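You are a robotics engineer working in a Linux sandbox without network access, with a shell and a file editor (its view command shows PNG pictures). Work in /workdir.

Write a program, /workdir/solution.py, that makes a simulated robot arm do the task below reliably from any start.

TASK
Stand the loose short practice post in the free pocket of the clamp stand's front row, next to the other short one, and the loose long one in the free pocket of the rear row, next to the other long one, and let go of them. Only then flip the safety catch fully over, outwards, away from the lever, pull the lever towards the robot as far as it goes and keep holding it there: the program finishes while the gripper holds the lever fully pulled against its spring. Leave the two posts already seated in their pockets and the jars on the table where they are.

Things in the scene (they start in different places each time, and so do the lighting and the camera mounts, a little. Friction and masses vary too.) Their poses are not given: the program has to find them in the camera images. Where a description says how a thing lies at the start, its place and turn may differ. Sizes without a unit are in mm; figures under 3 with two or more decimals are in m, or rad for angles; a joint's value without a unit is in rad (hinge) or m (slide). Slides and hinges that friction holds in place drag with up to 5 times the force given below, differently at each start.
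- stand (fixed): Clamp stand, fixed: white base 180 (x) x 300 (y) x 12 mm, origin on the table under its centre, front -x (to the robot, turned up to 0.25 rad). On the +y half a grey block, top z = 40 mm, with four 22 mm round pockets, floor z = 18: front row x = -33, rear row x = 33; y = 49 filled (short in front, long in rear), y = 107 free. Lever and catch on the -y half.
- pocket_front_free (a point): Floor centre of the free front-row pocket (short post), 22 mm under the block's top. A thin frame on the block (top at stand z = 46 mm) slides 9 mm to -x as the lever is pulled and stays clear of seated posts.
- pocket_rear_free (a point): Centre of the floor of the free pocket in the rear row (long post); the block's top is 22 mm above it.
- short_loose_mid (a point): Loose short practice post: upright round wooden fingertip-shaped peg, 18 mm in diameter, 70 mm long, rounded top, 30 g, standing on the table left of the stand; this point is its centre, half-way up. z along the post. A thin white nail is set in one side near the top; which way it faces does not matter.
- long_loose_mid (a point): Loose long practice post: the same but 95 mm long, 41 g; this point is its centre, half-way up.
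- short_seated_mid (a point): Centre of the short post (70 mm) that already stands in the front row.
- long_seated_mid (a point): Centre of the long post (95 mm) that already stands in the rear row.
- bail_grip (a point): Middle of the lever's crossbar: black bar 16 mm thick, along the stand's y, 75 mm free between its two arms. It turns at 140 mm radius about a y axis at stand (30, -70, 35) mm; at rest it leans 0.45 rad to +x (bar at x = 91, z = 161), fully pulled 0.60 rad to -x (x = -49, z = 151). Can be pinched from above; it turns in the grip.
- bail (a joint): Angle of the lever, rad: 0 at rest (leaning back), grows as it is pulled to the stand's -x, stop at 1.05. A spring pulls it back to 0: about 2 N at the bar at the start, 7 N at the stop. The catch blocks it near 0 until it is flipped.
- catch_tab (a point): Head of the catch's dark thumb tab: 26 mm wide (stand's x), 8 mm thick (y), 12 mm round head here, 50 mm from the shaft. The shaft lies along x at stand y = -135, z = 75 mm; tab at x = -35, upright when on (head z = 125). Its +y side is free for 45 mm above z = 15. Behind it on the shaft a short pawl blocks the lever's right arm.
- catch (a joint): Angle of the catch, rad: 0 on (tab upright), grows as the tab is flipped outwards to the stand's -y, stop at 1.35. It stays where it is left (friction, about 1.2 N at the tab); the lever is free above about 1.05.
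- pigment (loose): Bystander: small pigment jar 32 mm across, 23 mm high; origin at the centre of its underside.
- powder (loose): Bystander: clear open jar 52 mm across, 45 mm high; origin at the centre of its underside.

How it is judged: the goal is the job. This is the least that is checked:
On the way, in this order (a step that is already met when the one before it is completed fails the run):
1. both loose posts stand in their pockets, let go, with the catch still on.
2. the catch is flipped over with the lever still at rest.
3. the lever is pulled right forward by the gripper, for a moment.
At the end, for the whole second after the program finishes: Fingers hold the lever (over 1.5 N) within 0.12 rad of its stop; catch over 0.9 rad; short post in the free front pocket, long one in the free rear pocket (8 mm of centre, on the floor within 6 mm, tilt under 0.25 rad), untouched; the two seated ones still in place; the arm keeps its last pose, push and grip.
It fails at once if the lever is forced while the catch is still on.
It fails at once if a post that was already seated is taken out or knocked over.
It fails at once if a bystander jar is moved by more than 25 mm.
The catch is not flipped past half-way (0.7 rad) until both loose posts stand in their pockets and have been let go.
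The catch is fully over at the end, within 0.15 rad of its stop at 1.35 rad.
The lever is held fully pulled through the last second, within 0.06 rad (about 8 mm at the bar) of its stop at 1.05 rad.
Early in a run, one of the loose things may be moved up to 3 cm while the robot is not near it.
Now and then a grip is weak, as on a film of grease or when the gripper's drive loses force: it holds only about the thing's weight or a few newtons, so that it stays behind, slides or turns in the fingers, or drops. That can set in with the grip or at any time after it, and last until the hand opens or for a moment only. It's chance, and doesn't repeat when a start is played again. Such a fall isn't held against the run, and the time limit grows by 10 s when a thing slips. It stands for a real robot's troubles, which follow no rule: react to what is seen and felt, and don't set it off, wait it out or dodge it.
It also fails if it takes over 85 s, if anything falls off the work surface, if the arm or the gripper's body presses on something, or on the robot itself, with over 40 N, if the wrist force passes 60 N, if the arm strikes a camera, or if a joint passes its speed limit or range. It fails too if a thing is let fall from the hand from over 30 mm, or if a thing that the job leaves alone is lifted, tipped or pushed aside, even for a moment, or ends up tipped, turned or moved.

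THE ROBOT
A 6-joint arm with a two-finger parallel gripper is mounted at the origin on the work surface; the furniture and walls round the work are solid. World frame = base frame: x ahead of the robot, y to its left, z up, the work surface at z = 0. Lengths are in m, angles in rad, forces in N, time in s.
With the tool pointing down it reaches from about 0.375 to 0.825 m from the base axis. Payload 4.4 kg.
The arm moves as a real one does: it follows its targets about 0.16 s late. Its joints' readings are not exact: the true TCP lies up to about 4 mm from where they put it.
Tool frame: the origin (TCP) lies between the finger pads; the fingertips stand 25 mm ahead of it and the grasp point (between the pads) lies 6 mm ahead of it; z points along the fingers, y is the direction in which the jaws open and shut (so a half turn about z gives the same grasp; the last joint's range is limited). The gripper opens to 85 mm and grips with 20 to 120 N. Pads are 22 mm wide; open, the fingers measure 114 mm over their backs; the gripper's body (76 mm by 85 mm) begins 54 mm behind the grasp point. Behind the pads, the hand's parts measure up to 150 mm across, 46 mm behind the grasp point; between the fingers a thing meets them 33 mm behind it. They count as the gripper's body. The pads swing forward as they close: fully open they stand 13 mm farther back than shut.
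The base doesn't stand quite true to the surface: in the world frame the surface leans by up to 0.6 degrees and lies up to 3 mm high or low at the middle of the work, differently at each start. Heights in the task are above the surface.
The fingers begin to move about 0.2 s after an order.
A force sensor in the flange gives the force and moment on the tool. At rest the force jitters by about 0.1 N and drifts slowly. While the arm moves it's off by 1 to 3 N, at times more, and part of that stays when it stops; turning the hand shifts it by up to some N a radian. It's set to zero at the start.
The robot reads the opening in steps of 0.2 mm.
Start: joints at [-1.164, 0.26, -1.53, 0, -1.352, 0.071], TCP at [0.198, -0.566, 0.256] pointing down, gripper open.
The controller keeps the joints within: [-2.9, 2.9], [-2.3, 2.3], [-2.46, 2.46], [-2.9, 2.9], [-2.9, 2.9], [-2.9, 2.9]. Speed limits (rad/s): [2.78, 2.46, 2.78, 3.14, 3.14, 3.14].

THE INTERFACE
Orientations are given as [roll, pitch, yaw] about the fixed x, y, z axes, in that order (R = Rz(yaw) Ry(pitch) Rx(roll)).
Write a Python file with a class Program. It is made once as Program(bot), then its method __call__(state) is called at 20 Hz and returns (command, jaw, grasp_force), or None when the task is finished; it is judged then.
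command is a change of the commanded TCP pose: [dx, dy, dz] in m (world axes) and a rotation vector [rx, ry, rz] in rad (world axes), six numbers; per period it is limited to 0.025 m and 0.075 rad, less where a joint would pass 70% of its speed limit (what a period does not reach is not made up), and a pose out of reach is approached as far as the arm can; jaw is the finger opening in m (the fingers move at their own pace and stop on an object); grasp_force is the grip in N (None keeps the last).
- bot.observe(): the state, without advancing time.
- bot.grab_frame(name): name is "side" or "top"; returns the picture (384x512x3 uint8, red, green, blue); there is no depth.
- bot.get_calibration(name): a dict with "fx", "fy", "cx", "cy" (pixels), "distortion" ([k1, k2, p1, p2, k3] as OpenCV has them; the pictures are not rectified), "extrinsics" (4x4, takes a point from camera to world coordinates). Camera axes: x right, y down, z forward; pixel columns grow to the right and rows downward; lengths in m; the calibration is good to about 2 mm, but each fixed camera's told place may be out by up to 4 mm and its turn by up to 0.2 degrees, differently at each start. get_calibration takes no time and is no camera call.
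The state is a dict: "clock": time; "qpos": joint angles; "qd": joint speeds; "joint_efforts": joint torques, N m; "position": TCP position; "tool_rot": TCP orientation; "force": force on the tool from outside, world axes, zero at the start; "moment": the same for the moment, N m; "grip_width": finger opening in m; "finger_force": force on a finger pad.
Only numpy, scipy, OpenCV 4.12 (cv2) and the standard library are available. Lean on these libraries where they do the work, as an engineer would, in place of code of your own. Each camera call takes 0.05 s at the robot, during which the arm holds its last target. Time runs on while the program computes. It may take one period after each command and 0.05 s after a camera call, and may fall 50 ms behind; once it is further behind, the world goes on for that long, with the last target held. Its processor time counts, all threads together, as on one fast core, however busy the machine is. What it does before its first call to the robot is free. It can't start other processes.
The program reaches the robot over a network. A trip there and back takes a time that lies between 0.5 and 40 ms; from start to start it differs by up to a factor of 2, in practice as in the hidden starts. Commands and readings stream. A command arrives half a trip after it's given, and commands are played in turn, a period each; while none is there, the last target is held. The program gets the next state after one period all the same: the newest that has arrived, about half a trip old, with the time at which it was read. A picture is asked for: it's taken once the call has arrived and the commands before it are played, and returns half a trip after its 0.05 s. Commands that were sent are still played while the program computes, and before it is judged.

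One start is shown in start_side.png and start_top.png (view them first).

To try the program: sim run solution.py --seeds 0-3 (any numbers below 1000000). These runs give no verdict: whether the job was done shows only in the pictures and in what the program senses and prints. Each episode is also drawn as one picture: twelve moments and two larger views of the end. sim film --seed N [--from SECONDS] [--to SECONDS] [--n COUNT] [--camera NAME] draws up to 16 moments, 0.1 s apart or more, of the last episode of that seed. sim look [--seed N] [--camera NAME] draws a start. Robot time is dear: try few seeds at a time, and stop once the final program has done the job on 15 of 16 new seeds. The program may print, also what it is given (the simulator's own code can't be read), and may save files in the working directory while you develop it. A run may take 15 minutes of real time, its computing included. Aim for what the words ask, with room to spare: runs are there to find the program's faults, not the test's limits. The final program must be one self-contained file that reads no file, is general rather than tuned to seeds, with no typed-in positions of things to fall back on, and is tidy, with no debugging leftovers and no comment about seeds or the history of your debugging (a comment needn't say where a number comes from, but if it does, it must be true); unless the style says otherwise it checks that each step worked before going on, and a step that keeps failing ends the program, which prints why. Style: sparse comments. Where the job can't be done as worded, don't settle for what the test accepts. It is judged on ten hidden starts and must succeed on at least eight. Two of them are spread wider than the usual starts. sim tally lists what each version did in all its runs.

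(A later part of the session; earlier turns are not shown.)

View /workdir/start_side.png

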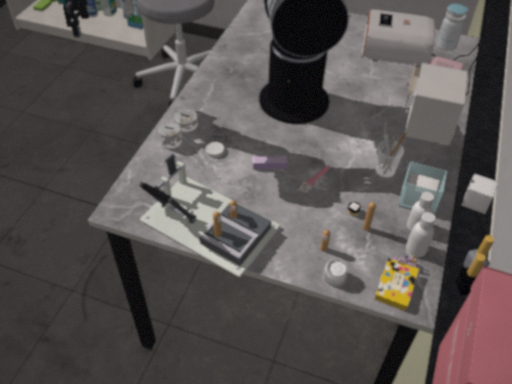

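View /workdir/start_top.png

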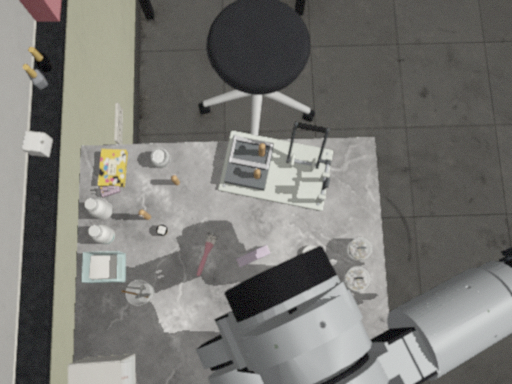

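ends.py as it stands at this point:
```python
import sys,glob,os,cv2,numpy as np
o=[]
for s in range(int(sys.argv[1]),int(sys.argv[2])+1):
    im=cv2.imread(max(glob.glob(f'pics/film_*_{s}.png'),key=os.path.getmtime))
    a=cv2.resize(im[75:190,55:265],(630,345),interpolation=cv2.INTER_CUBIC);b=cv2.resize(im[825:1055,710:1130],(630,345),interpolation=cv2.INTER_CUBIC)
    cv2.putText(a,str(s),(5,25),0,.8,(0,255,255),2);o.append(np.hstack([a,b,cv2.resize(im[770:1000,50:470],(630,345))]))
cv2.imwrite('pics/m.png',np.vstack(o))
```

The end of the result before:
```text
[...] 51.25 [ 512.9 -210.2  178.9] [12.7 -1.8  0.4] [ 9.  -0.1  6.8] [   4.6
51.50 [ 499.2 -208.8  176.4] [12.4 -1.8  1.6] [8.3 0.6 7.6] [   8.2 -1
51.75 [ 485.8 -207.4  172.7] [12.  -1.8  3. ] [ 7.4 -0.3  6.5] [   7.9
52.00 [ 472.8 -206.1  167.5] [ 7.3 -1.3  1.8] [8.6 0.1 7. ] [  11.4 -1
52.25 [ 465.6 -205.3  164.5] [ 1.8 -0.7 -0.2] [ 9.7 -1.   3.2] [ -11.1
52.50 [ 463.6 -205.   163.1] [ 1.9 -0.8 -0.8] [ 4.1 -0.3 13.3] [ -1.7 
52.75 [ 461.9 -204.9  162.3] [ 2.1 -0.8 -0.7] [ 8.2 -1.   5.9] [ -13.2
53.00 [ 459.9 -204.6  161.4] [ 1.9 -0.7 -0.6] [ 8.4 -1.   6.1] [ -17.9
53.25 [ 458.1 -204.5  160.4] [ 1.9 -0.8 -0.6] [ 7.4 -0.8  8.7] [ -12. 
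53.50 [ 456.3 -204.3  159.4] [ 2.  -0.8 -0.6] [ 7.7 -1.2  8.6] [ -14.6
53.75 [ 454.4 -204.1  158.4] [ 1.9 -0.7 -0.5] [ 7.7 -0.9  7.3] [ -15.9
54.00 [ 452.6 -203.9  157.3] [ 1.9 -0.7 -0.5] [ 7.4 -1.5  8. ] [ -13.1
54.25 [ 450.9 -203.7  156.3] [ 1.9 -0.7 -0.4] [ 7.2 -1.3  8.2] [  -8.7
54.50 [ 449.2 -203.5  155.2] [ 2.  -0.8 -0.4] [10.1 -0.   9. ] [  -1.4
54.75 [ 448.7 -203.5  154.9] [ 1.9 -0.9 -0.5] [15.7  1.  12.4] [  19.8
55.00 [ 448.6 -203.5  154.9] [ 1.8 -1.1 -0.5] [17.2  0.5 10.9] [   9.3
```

```bash
cd /workdir; sim run solution.py --seeds 200-203 | grep -v -e drawn -e printed; python3 ends.py 200 203
```

View /workdir/pics/m.png

```text
seed 200: ran (50.29 s, 0.81 s of it while the program computed)
  peaks (forces smoothed over 0.04 s; joint_speed as a share of its limit): {'wrist_N': 30.38, 'joint_speed': 0.39}
    Done: posts seated, catch over, lever held at its stop.
seed 201: ran (51.21 s, 0.73 s of it while the program computed)
  peaks (forces smoothed over 0.04 s; joint_speed as a share of its limit): {'wrist_N': 31.67, 'joint_speed': 0.39}
    Done: posts seated, catch over, lever held at its stop.
seed 202: ran (51.82 s, 0.84 s of it while the program computed)
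  peaks (forces smoothed over 0.04 s; joint_speed as a share of its limit): {'wrist_N': 31.09, 'joint_speed': 0.38}
    Done: posts seated, catch over, lever held at its stop.
seed 203: ran (50.37 s, 0.75 s of it while the program computed)
  peaks (forces smoothed over 0.04 s; joint_speed as a share of its limit): {'wrist_N': 30.95, 'joint_speed': 0.57}
    Done: posts seated, catch over, lever held at its stop.
4 run
```

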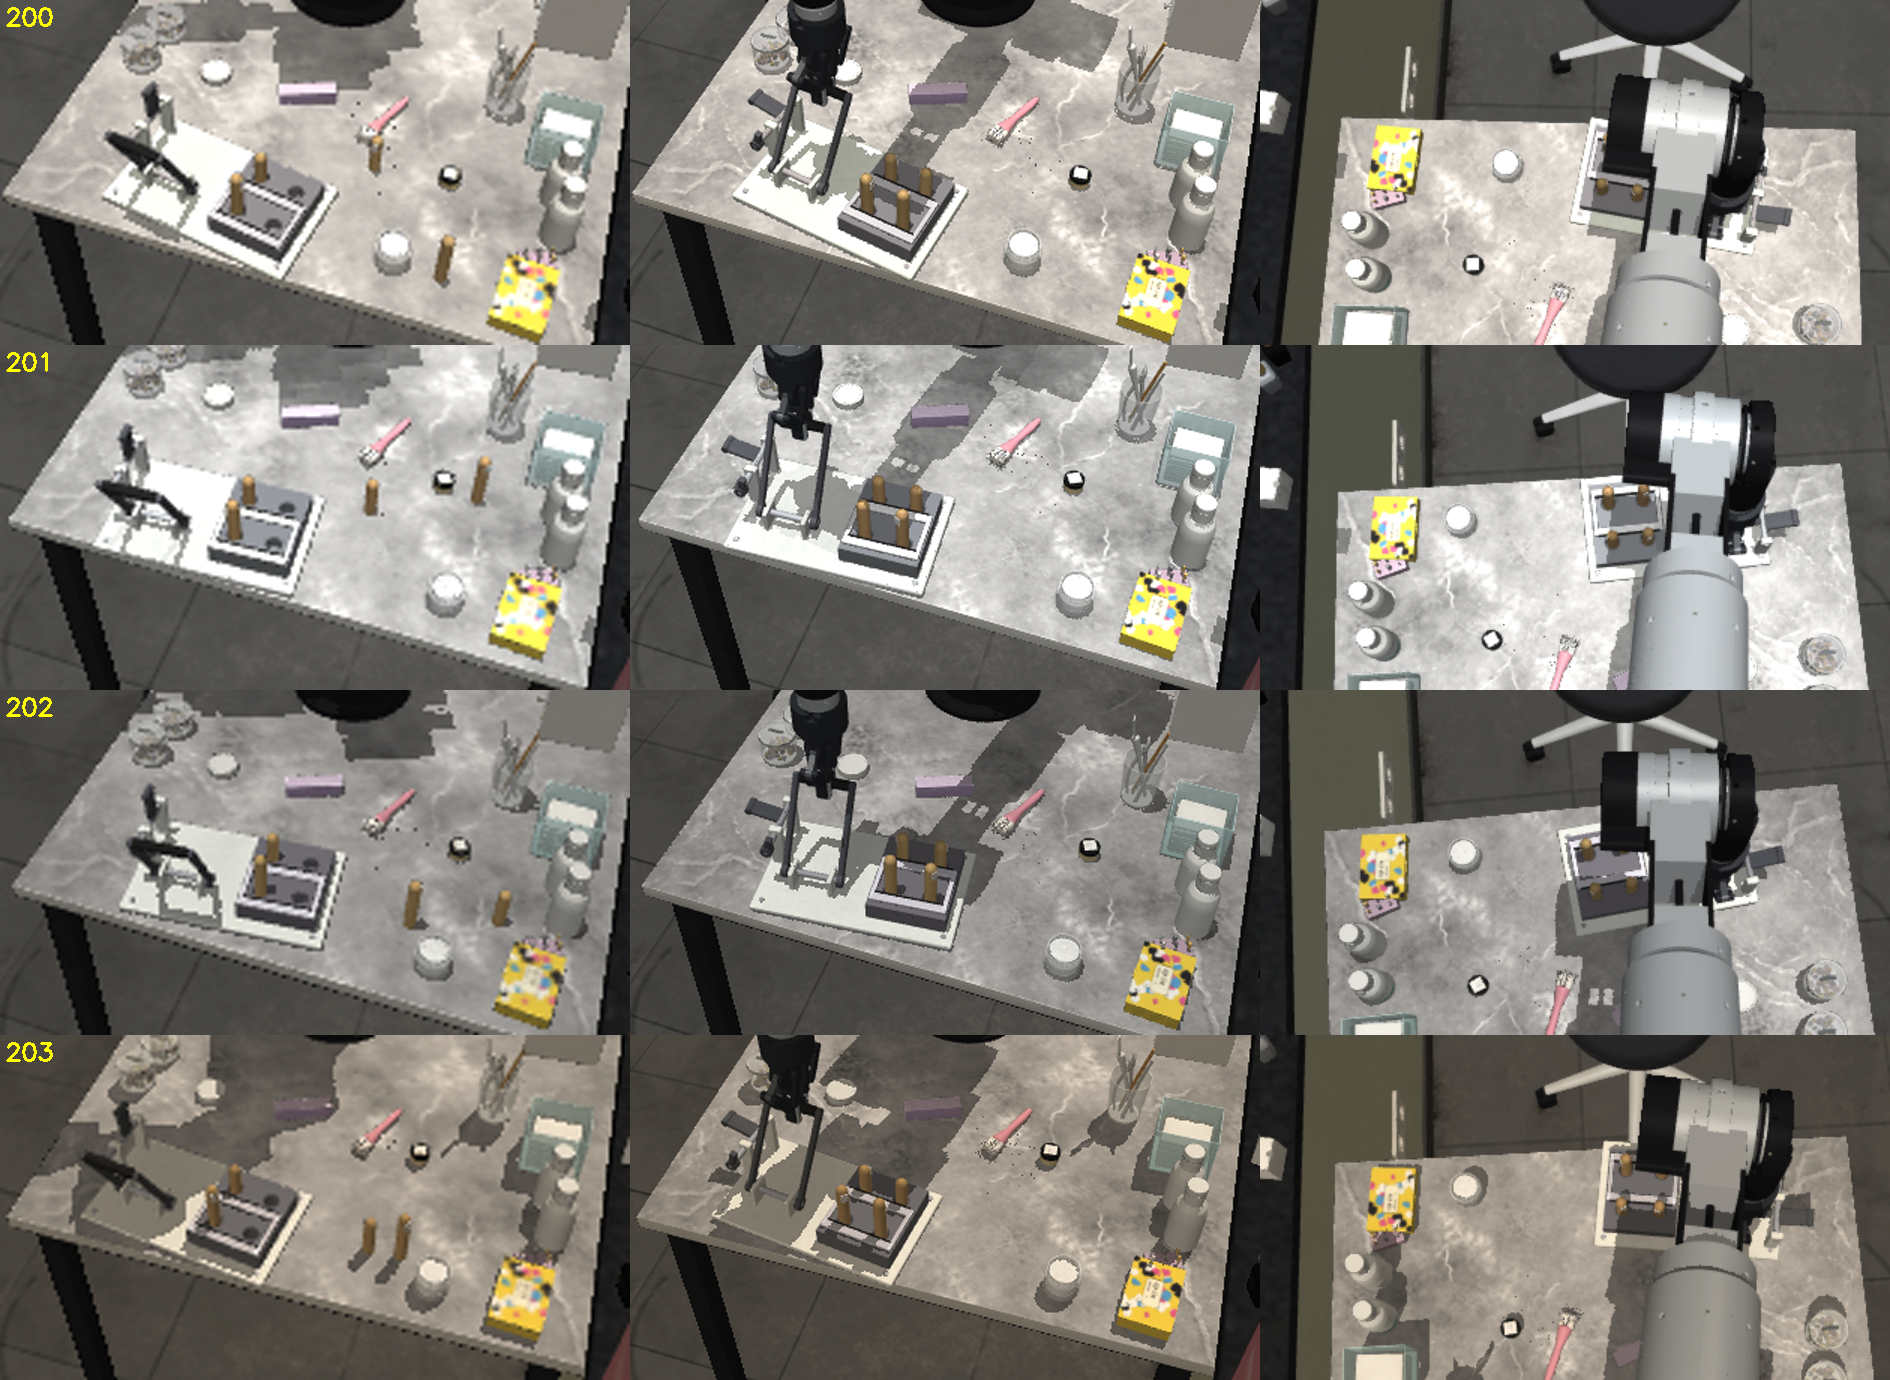

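```bash
cd /workdir; sim run solution.py --seeds 204-207 | grep -v -e drawn -e printed; python3 ends.py 204 207
```

View /workdir/pics/m.png

```text
seed 204: ran (55.94 s, 0.72 s of it while the program computed)
  peaks (forces smoothed over 0.04 s; joint_speed as a share of its limit): {'wrist_N': 35.06, 'joint_speed': 0.38}
    The short post met the rim; aiming again.
    The long post met the rim; aiming again.
    Done: posts seated, catch over, lever held at its stop.
seed 205: ran (54.11 s, 0.71 s of it while the program computed)
  peaks (forces smoothed over 0.04 s; joint_speed as a share of its limit): {'wrist_N': 32.03, 'joint_speed': 0.39}
    The long post met the rim; aiming again.
    Done: posts seated, catch over, lever held at its stop.
seed 206: ran (50.28 s, 0.64 s of it while the program computed)
  peaks (forces smoothed over 0.04 s; joint_speed as a share of its limit): {'wrist_N': 31.04, 'joint_speed': 0.39}
    Done: posts seated, catch over, lever held at its stop.
seed 207: ran (49.96 s, 0.78 s of it while the program computed)
  peaks (forces smoothed over 0.04 s; joint_speed as a share of its limit): {'wrist_N': 30.81, 'joint_speed': 0.38}
    Done: posts seated, catch over, lever held at its stop.
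4 run
```

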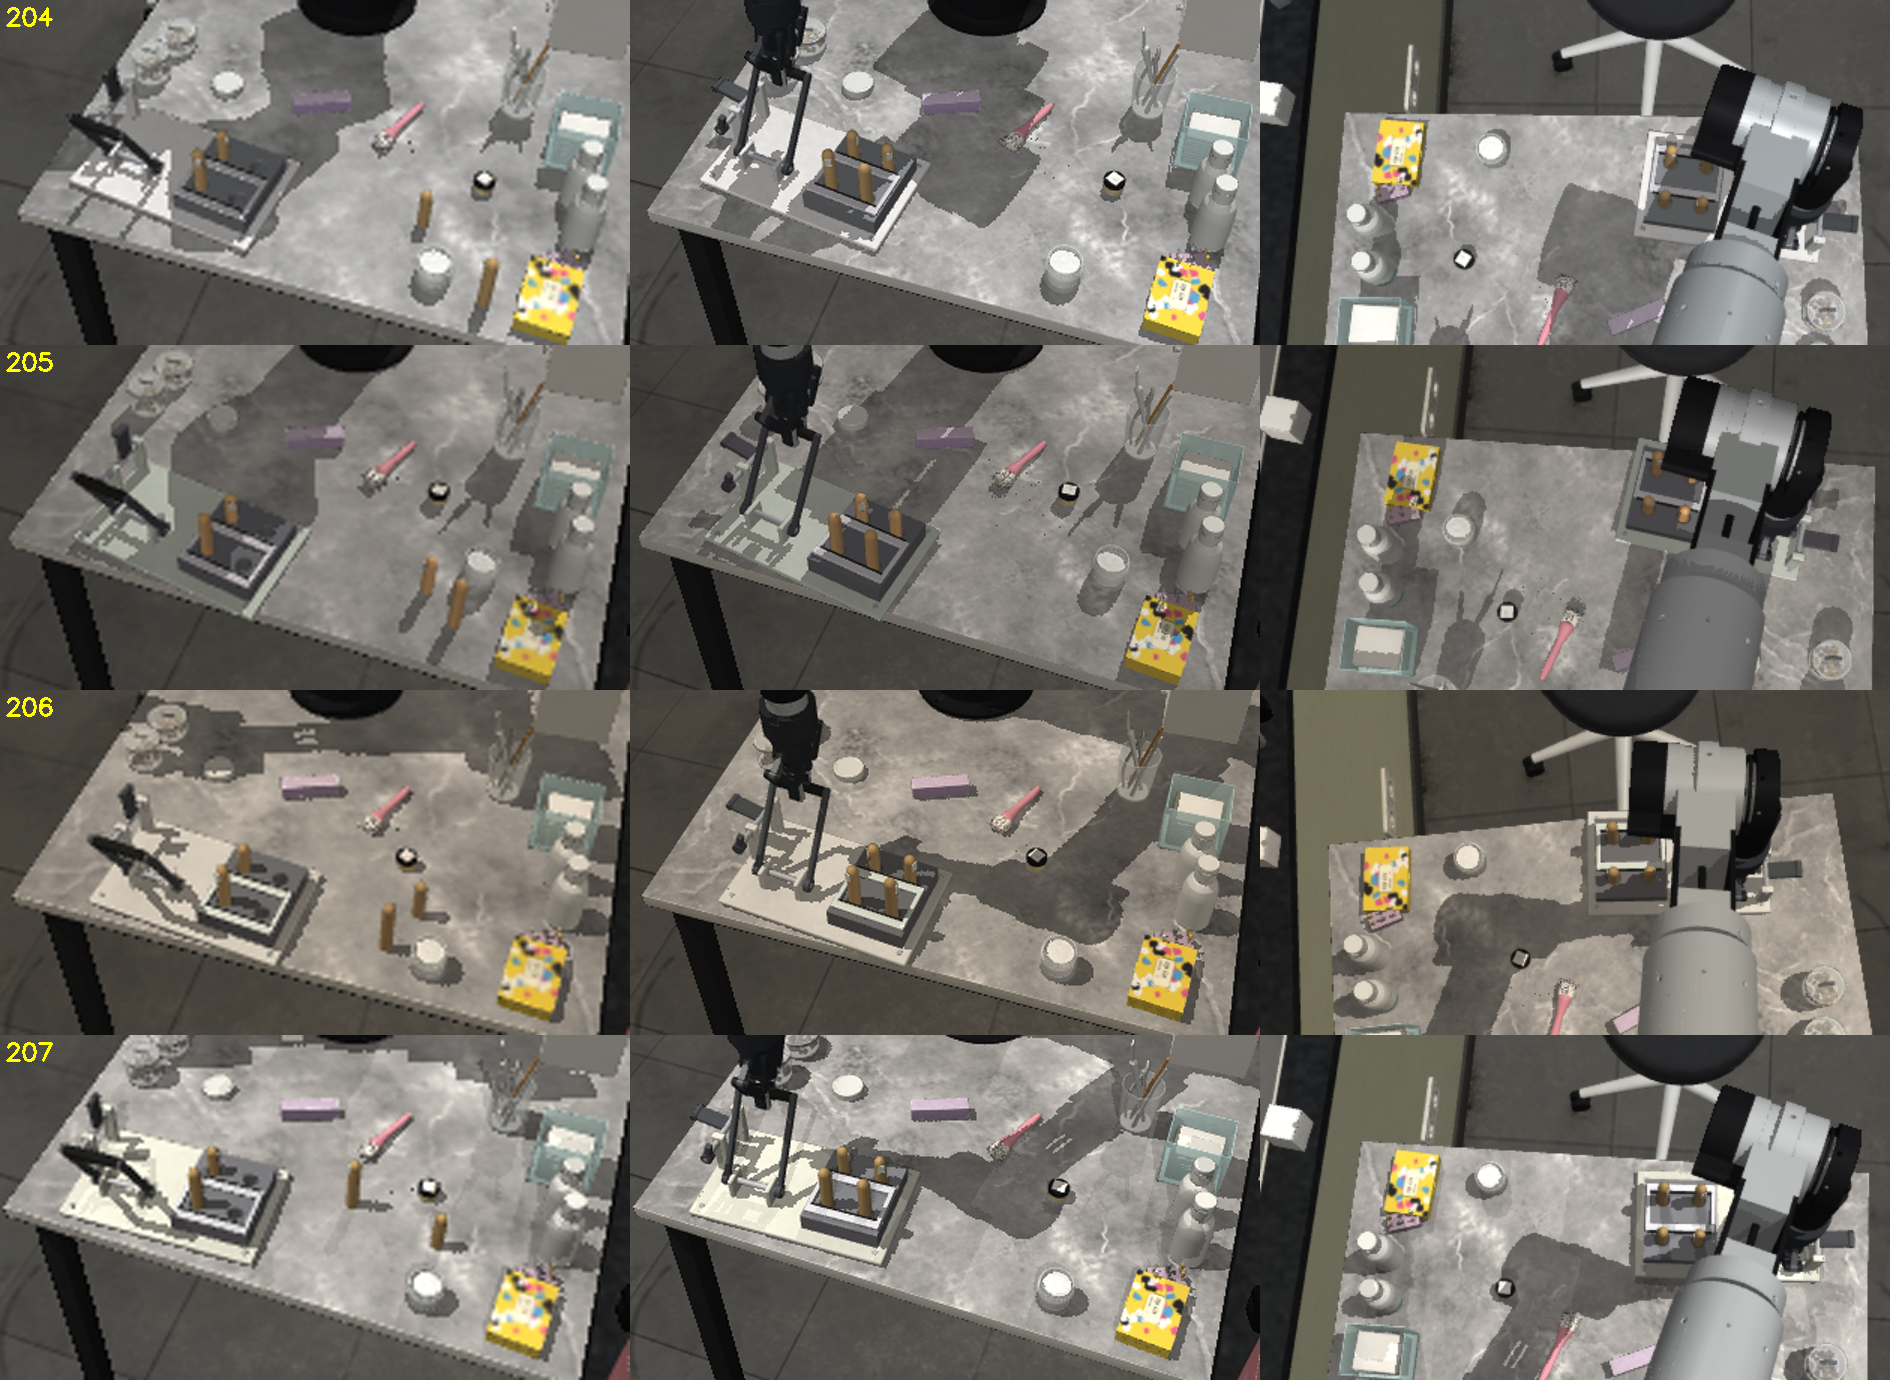

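```bash
cd /workdir; sim run solution.py --seeds 208-211 | grep -v -e drawn -e printed; python3 ends.py 208 211
```

View /workdir/pics/m.png

```text
seed 208: ran (52.4 s, 0.81 s of it while the program computed)
  peaks (forces smoothed over 0.04 s; joint_speed as a share of its limit): {'wrist_N': 32.1, 'joint_speed': 0.44}
    Done: posts seated, catch over, lever held at its stop.
seed 209: ran (55.71 s, 0.84 s of it while the program computed)
  peaks (forces smoothed over 0.04 s; joint_speed as a share of its limit): {'wrist_N': 33.62, 'joint_speed': 0.39}
    The long post met the rim; aiming again.
    The long post met the rim; aiming again.
    Done: posts seated, catch over, lever held at its stop.
seed 210: ran (50.3 s, 0.84 s of it while the program computed)
  peaks (forces smoothed over 0.04 s; joint_speed as a share of its limit): {'wrist_N': 33.82, 'joint_speed': 0.38}
    Done: posts seated, catch over, lever held at its stop.
seed 211: ran (56.43 s, 0.88 s of it while the program computed)
  peaks (forces smoothed over 0.04 s; joint_speed as a share of its limit): {'wrist_N': 37.35, 'joint_speed': 0.38}
    The short post met the rim; aiming again.
    The long post met the rim; aiming again.
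    Done: posts seated, catch over, lever held at its stop.
4 run
```

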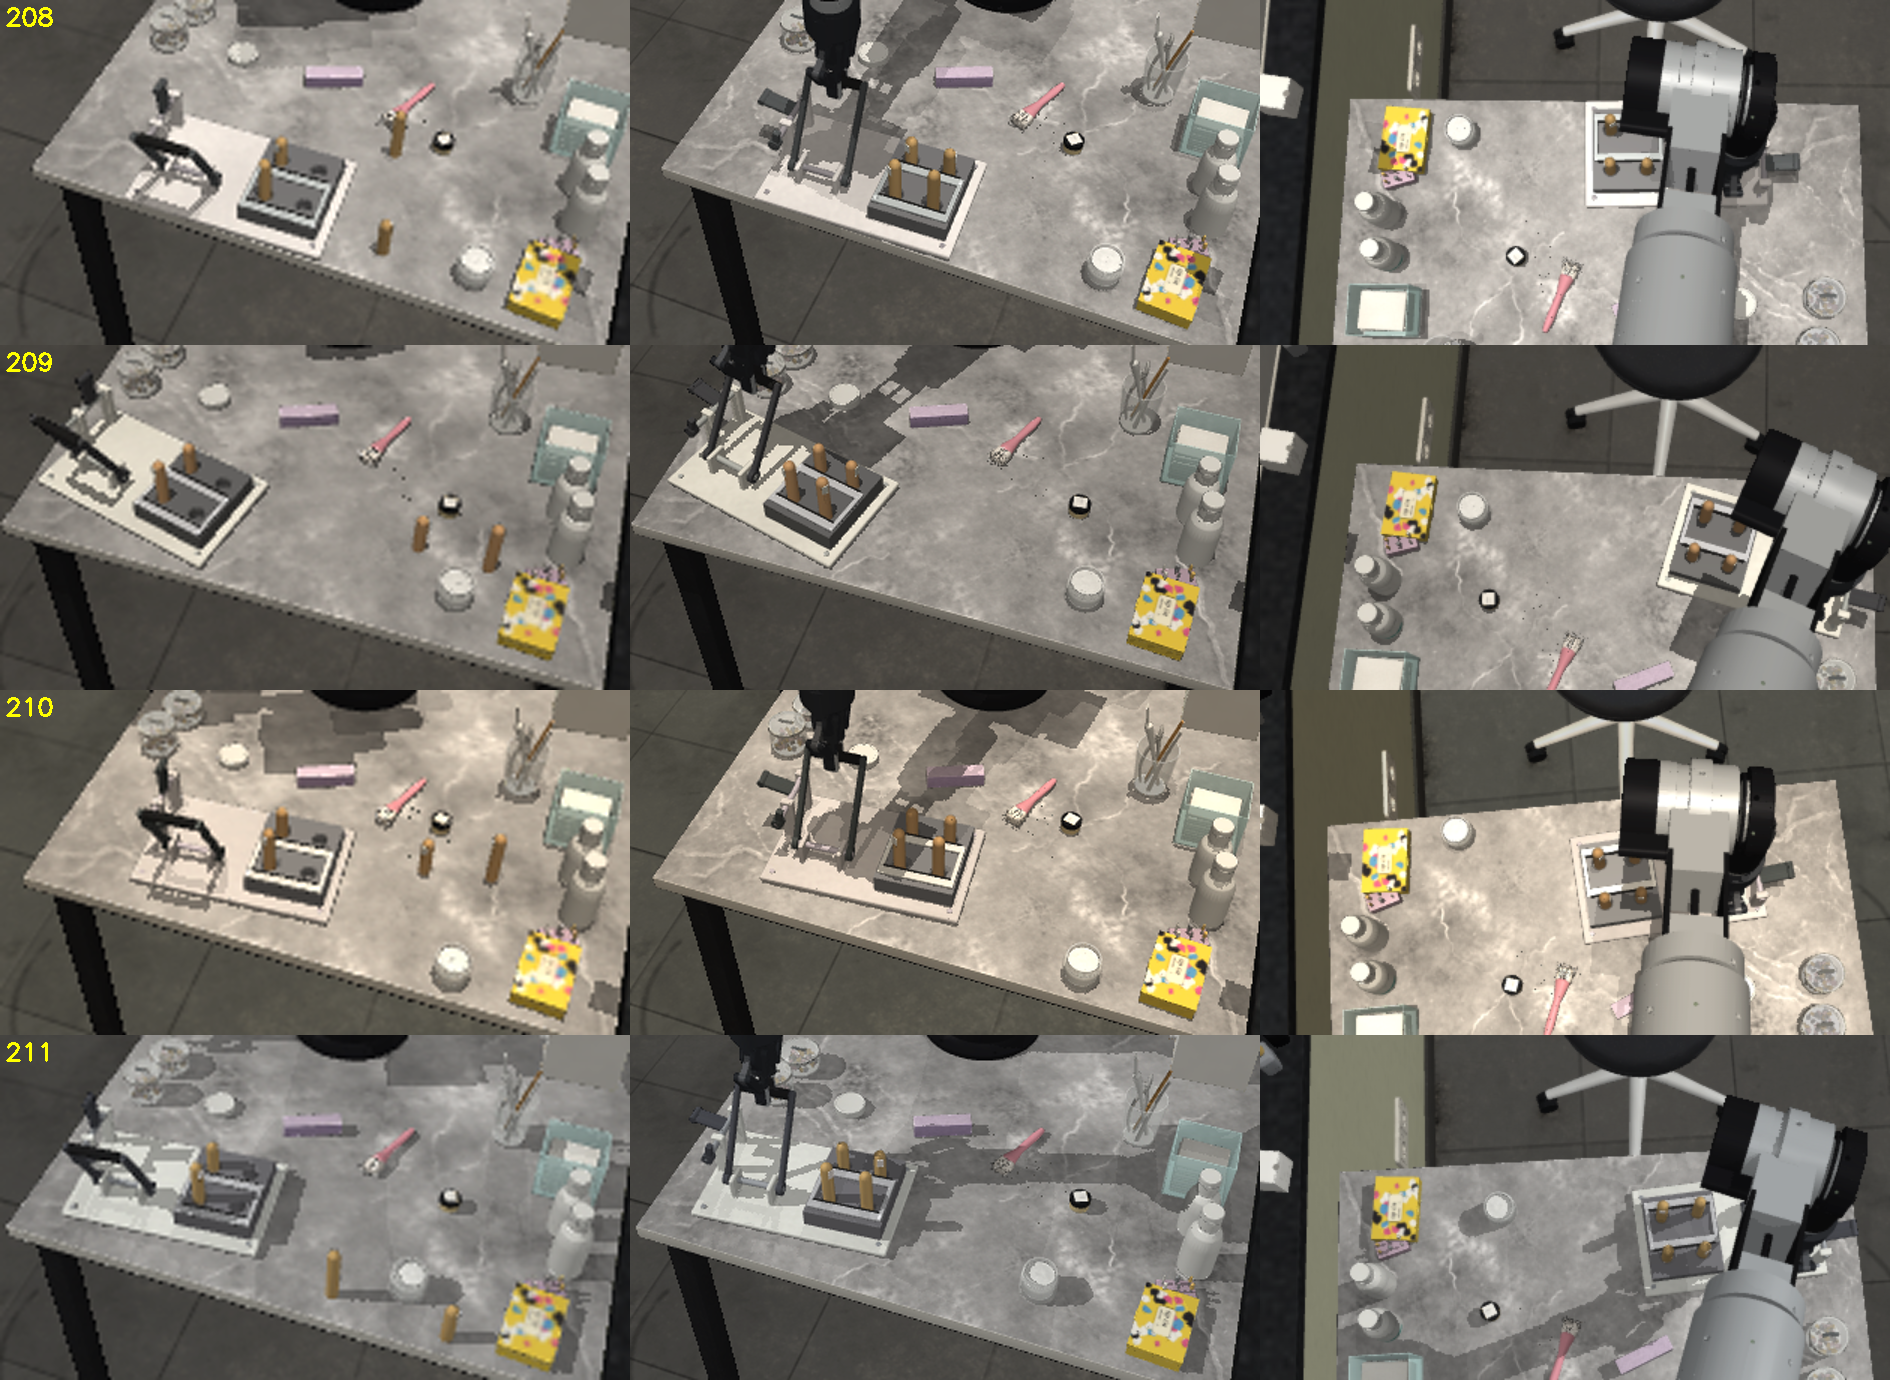

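```bash
cd /workdir; sim run solution.py --seeds 212-215 | grep -v -e drawn -e printed; python3 ends.py 212 215; sim tally | tail -4; grep -n -e 'print(' -e '#' -e '^import' -e '^from' -e 'open(' solution.py; wc -l solution.py
```

View /workdir/pics/m.png

```text
seed 212: ran (50.74 s, 0.78 s of it while the program computed)
  peaks (forces smoothed over 0.04 s; joint_speed as a share of its limit): {'wrist_N': 34.38, 'joint_speed': 0.38}
    Done: posts seated, catch over, lever held at its stop.
seed 213: ran (48.59 s, 0.73 s of it while the program computed)
  peaks (forces smoothed over 0.04 s; joint_speed as a share of its limit): {'wrist_N': 32.19, 'joint_speed': 0.38}
    Done: posts seated, catch over, lever held at its stop.
seed 214: ran (61.58 s, 0.89 s of it while the program computed)
  peaks (forces smoothed over 0.04 s; joint_speed as a share of its limit): {'wrist_N': 34.76, 'joint_speed': 0.51}
    The short post is not in its pocket; looking for it.
    Done: posts seated, catch over, lever held at its stop.
seed 215: ran (51.98 s, 0.71 s of it while the program computed)
  peaks (forces smoothed over 0.04 s; joint_speed as a share of its limit): {'wrist_N': 32.62, 'joint_speed': 0.38}
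    Done: posts seated, catch over, lever held at its stop.
4 run
version 16, solution.py: 4 runs, on seeds 100-103; peak wrist force 38 N, highest fall 0 mm, largest shift of a thing to be left alone 0 mm
version 17, dev.py: 1 runs, on seeds 102; peak wrist force 38 N, highest fall 0 mm, largest shift of a thing to be left alone 0 mm
version 18, dev.py: 2 runs, on seeds 101-102; peak wrist force 34 N, highest fall 0 mm, largest shift of a thing to be left alone 0 mm
version 19, solution.py as it stands: 16 runs, on seeds 200-215; peak wrist force 37 N, highest fall 0 mm, largest shift of a thing to be left alone 0 mm
2:from functools import cached_property
4:import cv2
5:import numpy as np
6:from numpy.linalg import norm
7:from scipy import ndimage
8:from scipy.optimize import least_squares
9:from scipy.spatial.transform import Rotation
10:from scipy.special import ndtr
16:BEVEL = 0.0025  # a post's outline seems to end this far short of its foot
19:# Stand frame.
28:LEAN_MAX_Y = 0.245  # the leaning wrist keeps off the crowded left side of the table
153:        # Edges blur in linear light; the weights keep bright pixels from dominating.
220:    # The loose posts can make a similar pair, but they stand further left.
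298:    # Which end is the rounded one shows in how well either way round fits.
392:            print("Stopped:", why)
395:    # Motion: each generator yields one command per period.
473:                # Its bevel steers a post into the pocket, unless the side force grows too large.
477:                # A light, steady push from below is the post sliding up in a weak grip.
484:    # Sensing.
511:        # Shift both cameras so that they agree on where the stand is.
518:    # The job.
528:        print("Done: posts seated, catch over, lever held at its stop.")
545:            print(f"The {NAME[length]} post is not in its pocket; looking for it.")
590:        # Facing the side camera, the fingers leave the post in its view.
603:            # A post that has slid down in the grip looks nearer to the camera, and touches sooner.
609:            print(f"The {NAME[length]} post met the rim; aiming again.")
658:        # Of the two equal grasps, take the one from which the last joint can reach the final yaw.
712:        # Only the tab on its stop can hold the fingers up this hard at this height.
730:        # Closing a little ahead of the bar draws it off its rest instead of pressing it there.
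733:        # The base joint sticks when it reverses, so arrive with it already turning the way of the pull.
751:        print("The lever is not held at its stop; taking it again.")
756 solution.py
```

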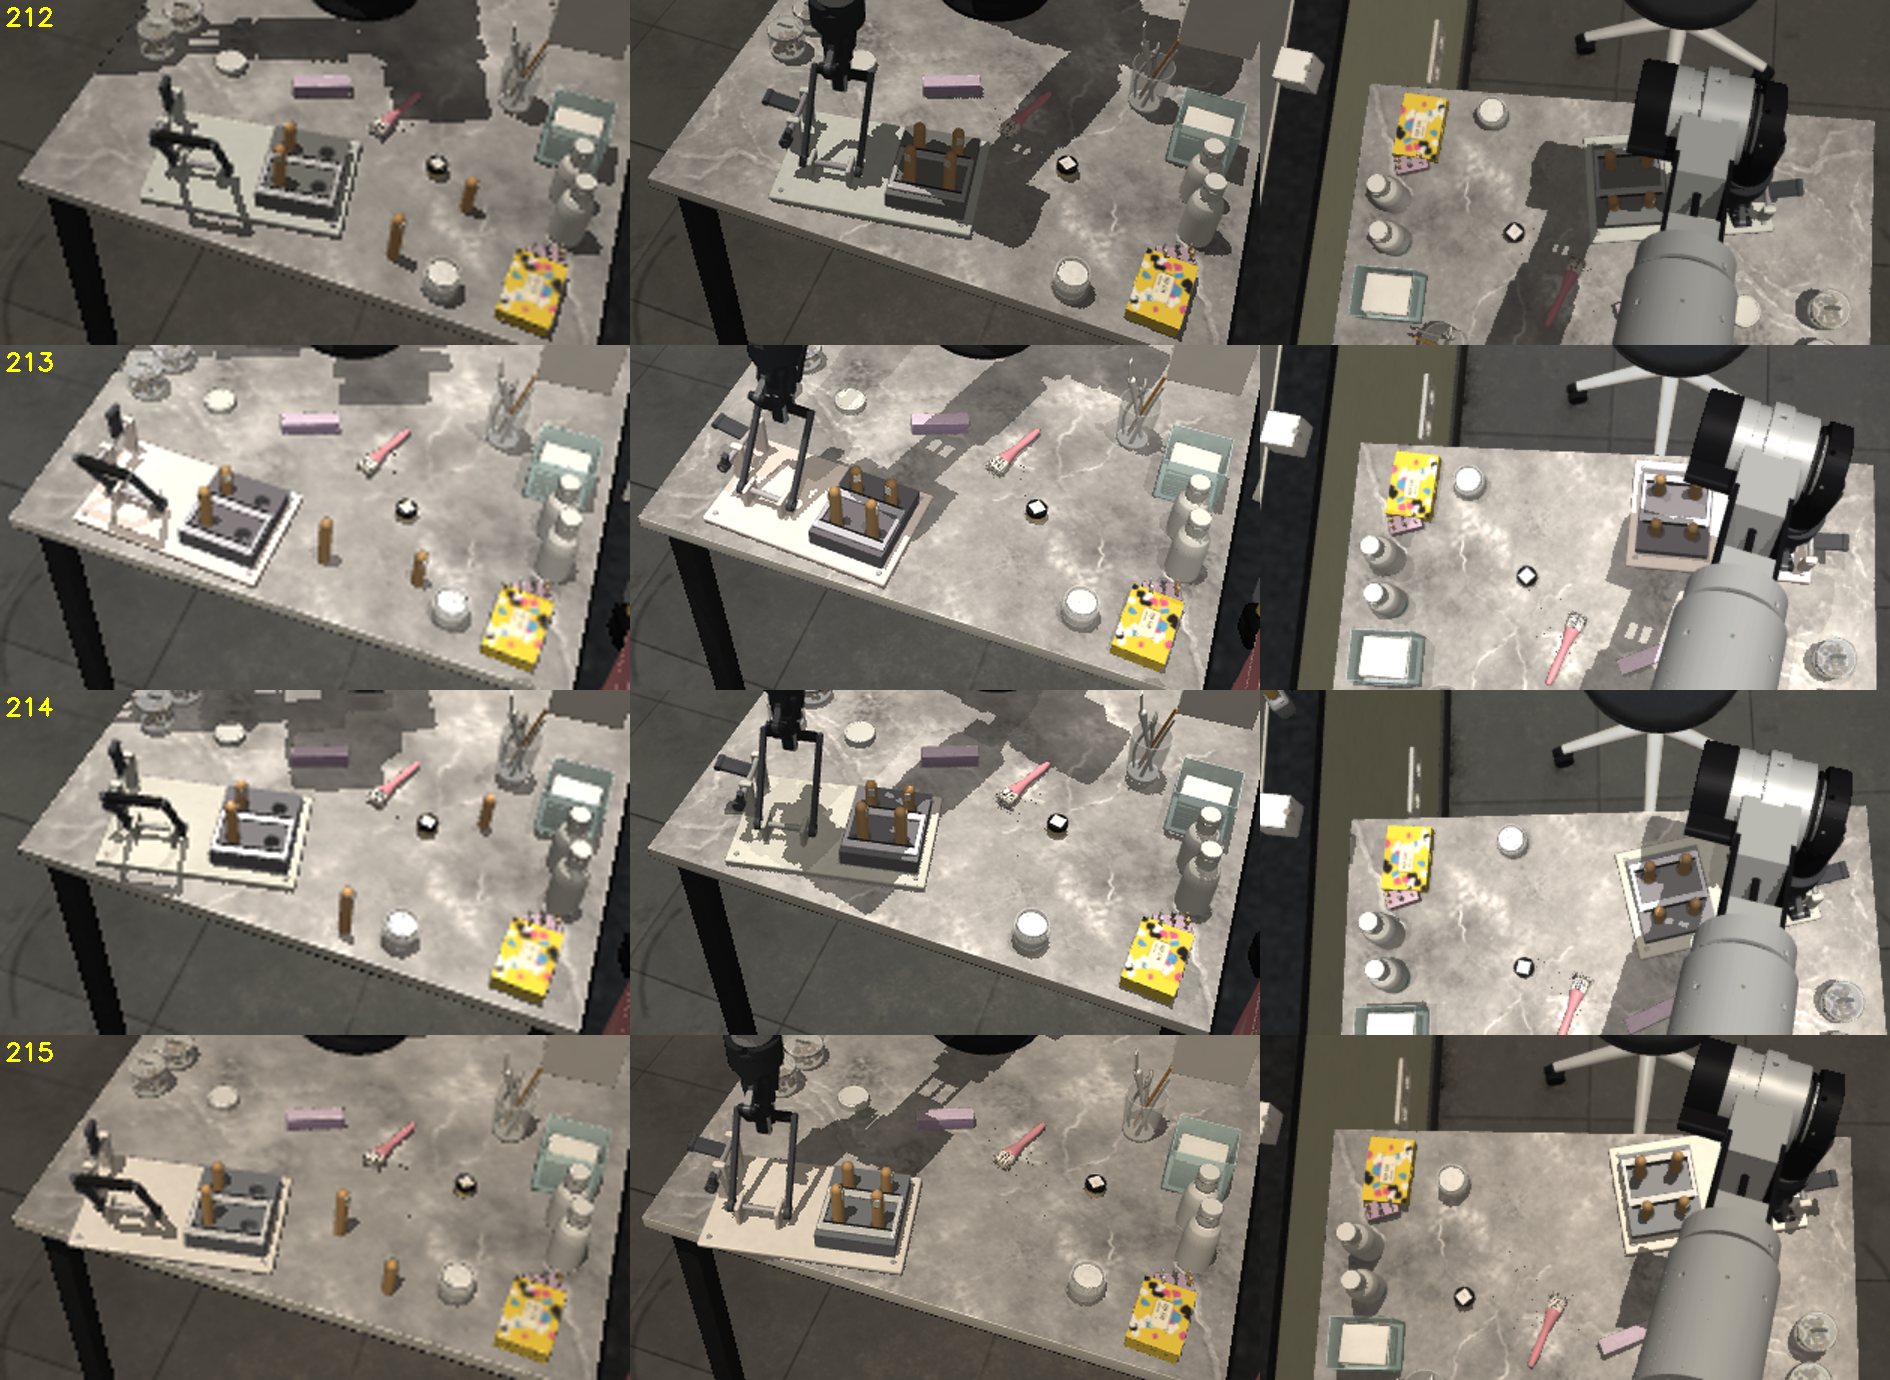

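```bash
cd /workdir; p=$(sim film --seed 214 --from 7 --to 13 --n 6 --camera side | grep -o '/workdir.*png'); cp $p pics/f.png; sim tally
```

View /workdir/pics/f.png

```text
versions 1-7: 34 runs
version 8, dev.py: 1 runs, on seeds 8; peak wrist force 40 N, highest fall 85 mm, largest shift of a thing to be left alone 0 mm
version 9, dev.py: 4 runs, on seeds 20,23,28,32; peak wrist force 32 N, highest fall 0 mm, largest shift of a thing to be left alone 0 mm
version 10, dev.py: 1 runs, on seeds 6; peak wrist force 34 N, highest fall 0 mm, largest shift of a thing to be left alone 0 mm
version 11, dev.py: 1 runs, on seeds 9; peak wrist force 33 N, highest fall 0 mm, largest shift of a thing to be left alone 0 mm
version 12, dev.py: 1 runs, on seeds 7; peak wrist force 29 N, highest fall 0 mm, largest shift of a thing to be left alone 0 mm
version 13, dev.py: 1 runs, on seeds 7; peak wrist force 44 N, highest fall 58 mm, largest shift of a thing to be left alone 0 mm
version 14, dev.py: 1 runs, on seeds 7; peak wrist force 24 N, highest fall 0 mm, largest shift of a thing to be left alone 0 mm
version 15, dev.py: 1 runs, on seeds 26; peak wrist force 37 N, highest fall 106 mm, largest shift of a thing to be left alone 0 mm
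version 16, solution.py: 4 runs, on seeds 100-103; peak wrist force 38 N, highest fall 0 mm, largest shift of a thing to be left alone 0 mm
version 17, dev.py: 1 runs, on seeds 102; peak wrist force 38 N, highest fall 0 mm, largest shift of a thing to be left alone 0 mm
version 18, dev.py: 2 runs, on seeds 101-102; peak wrist force 34 N, highest fall 0 mm, largest shift of a thing to be left alone 0 mm
version 19, solution.py as it stands: 16 runs, on seeds 200-215; peak wrist force 37 N, highest fall 0 mm, largest shift of a thing to be left alone 0 mm
```

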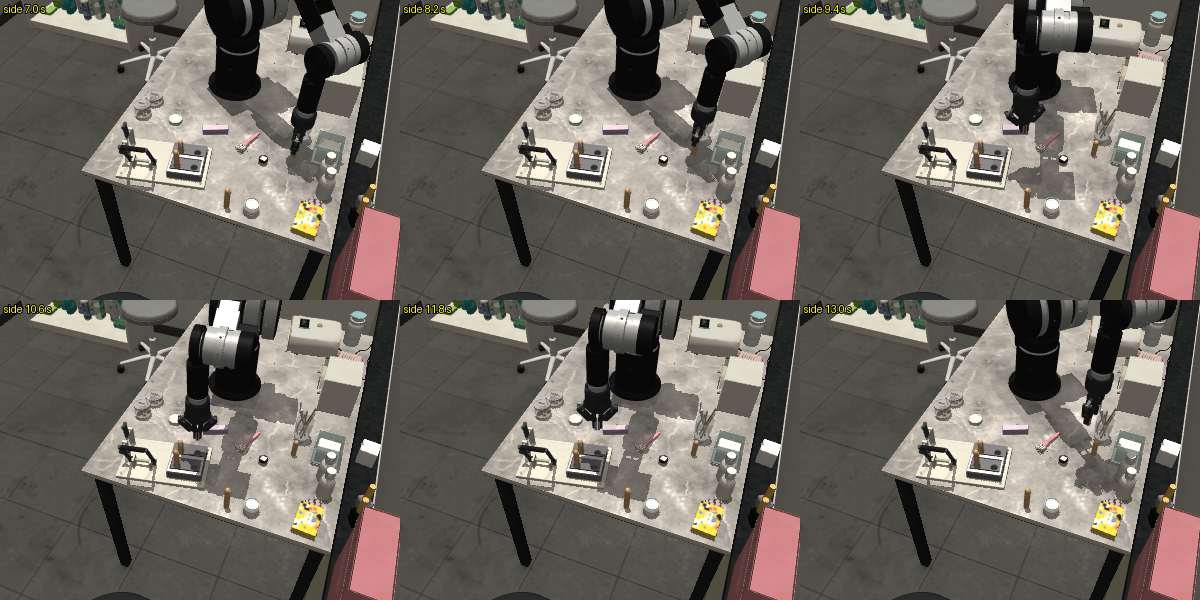

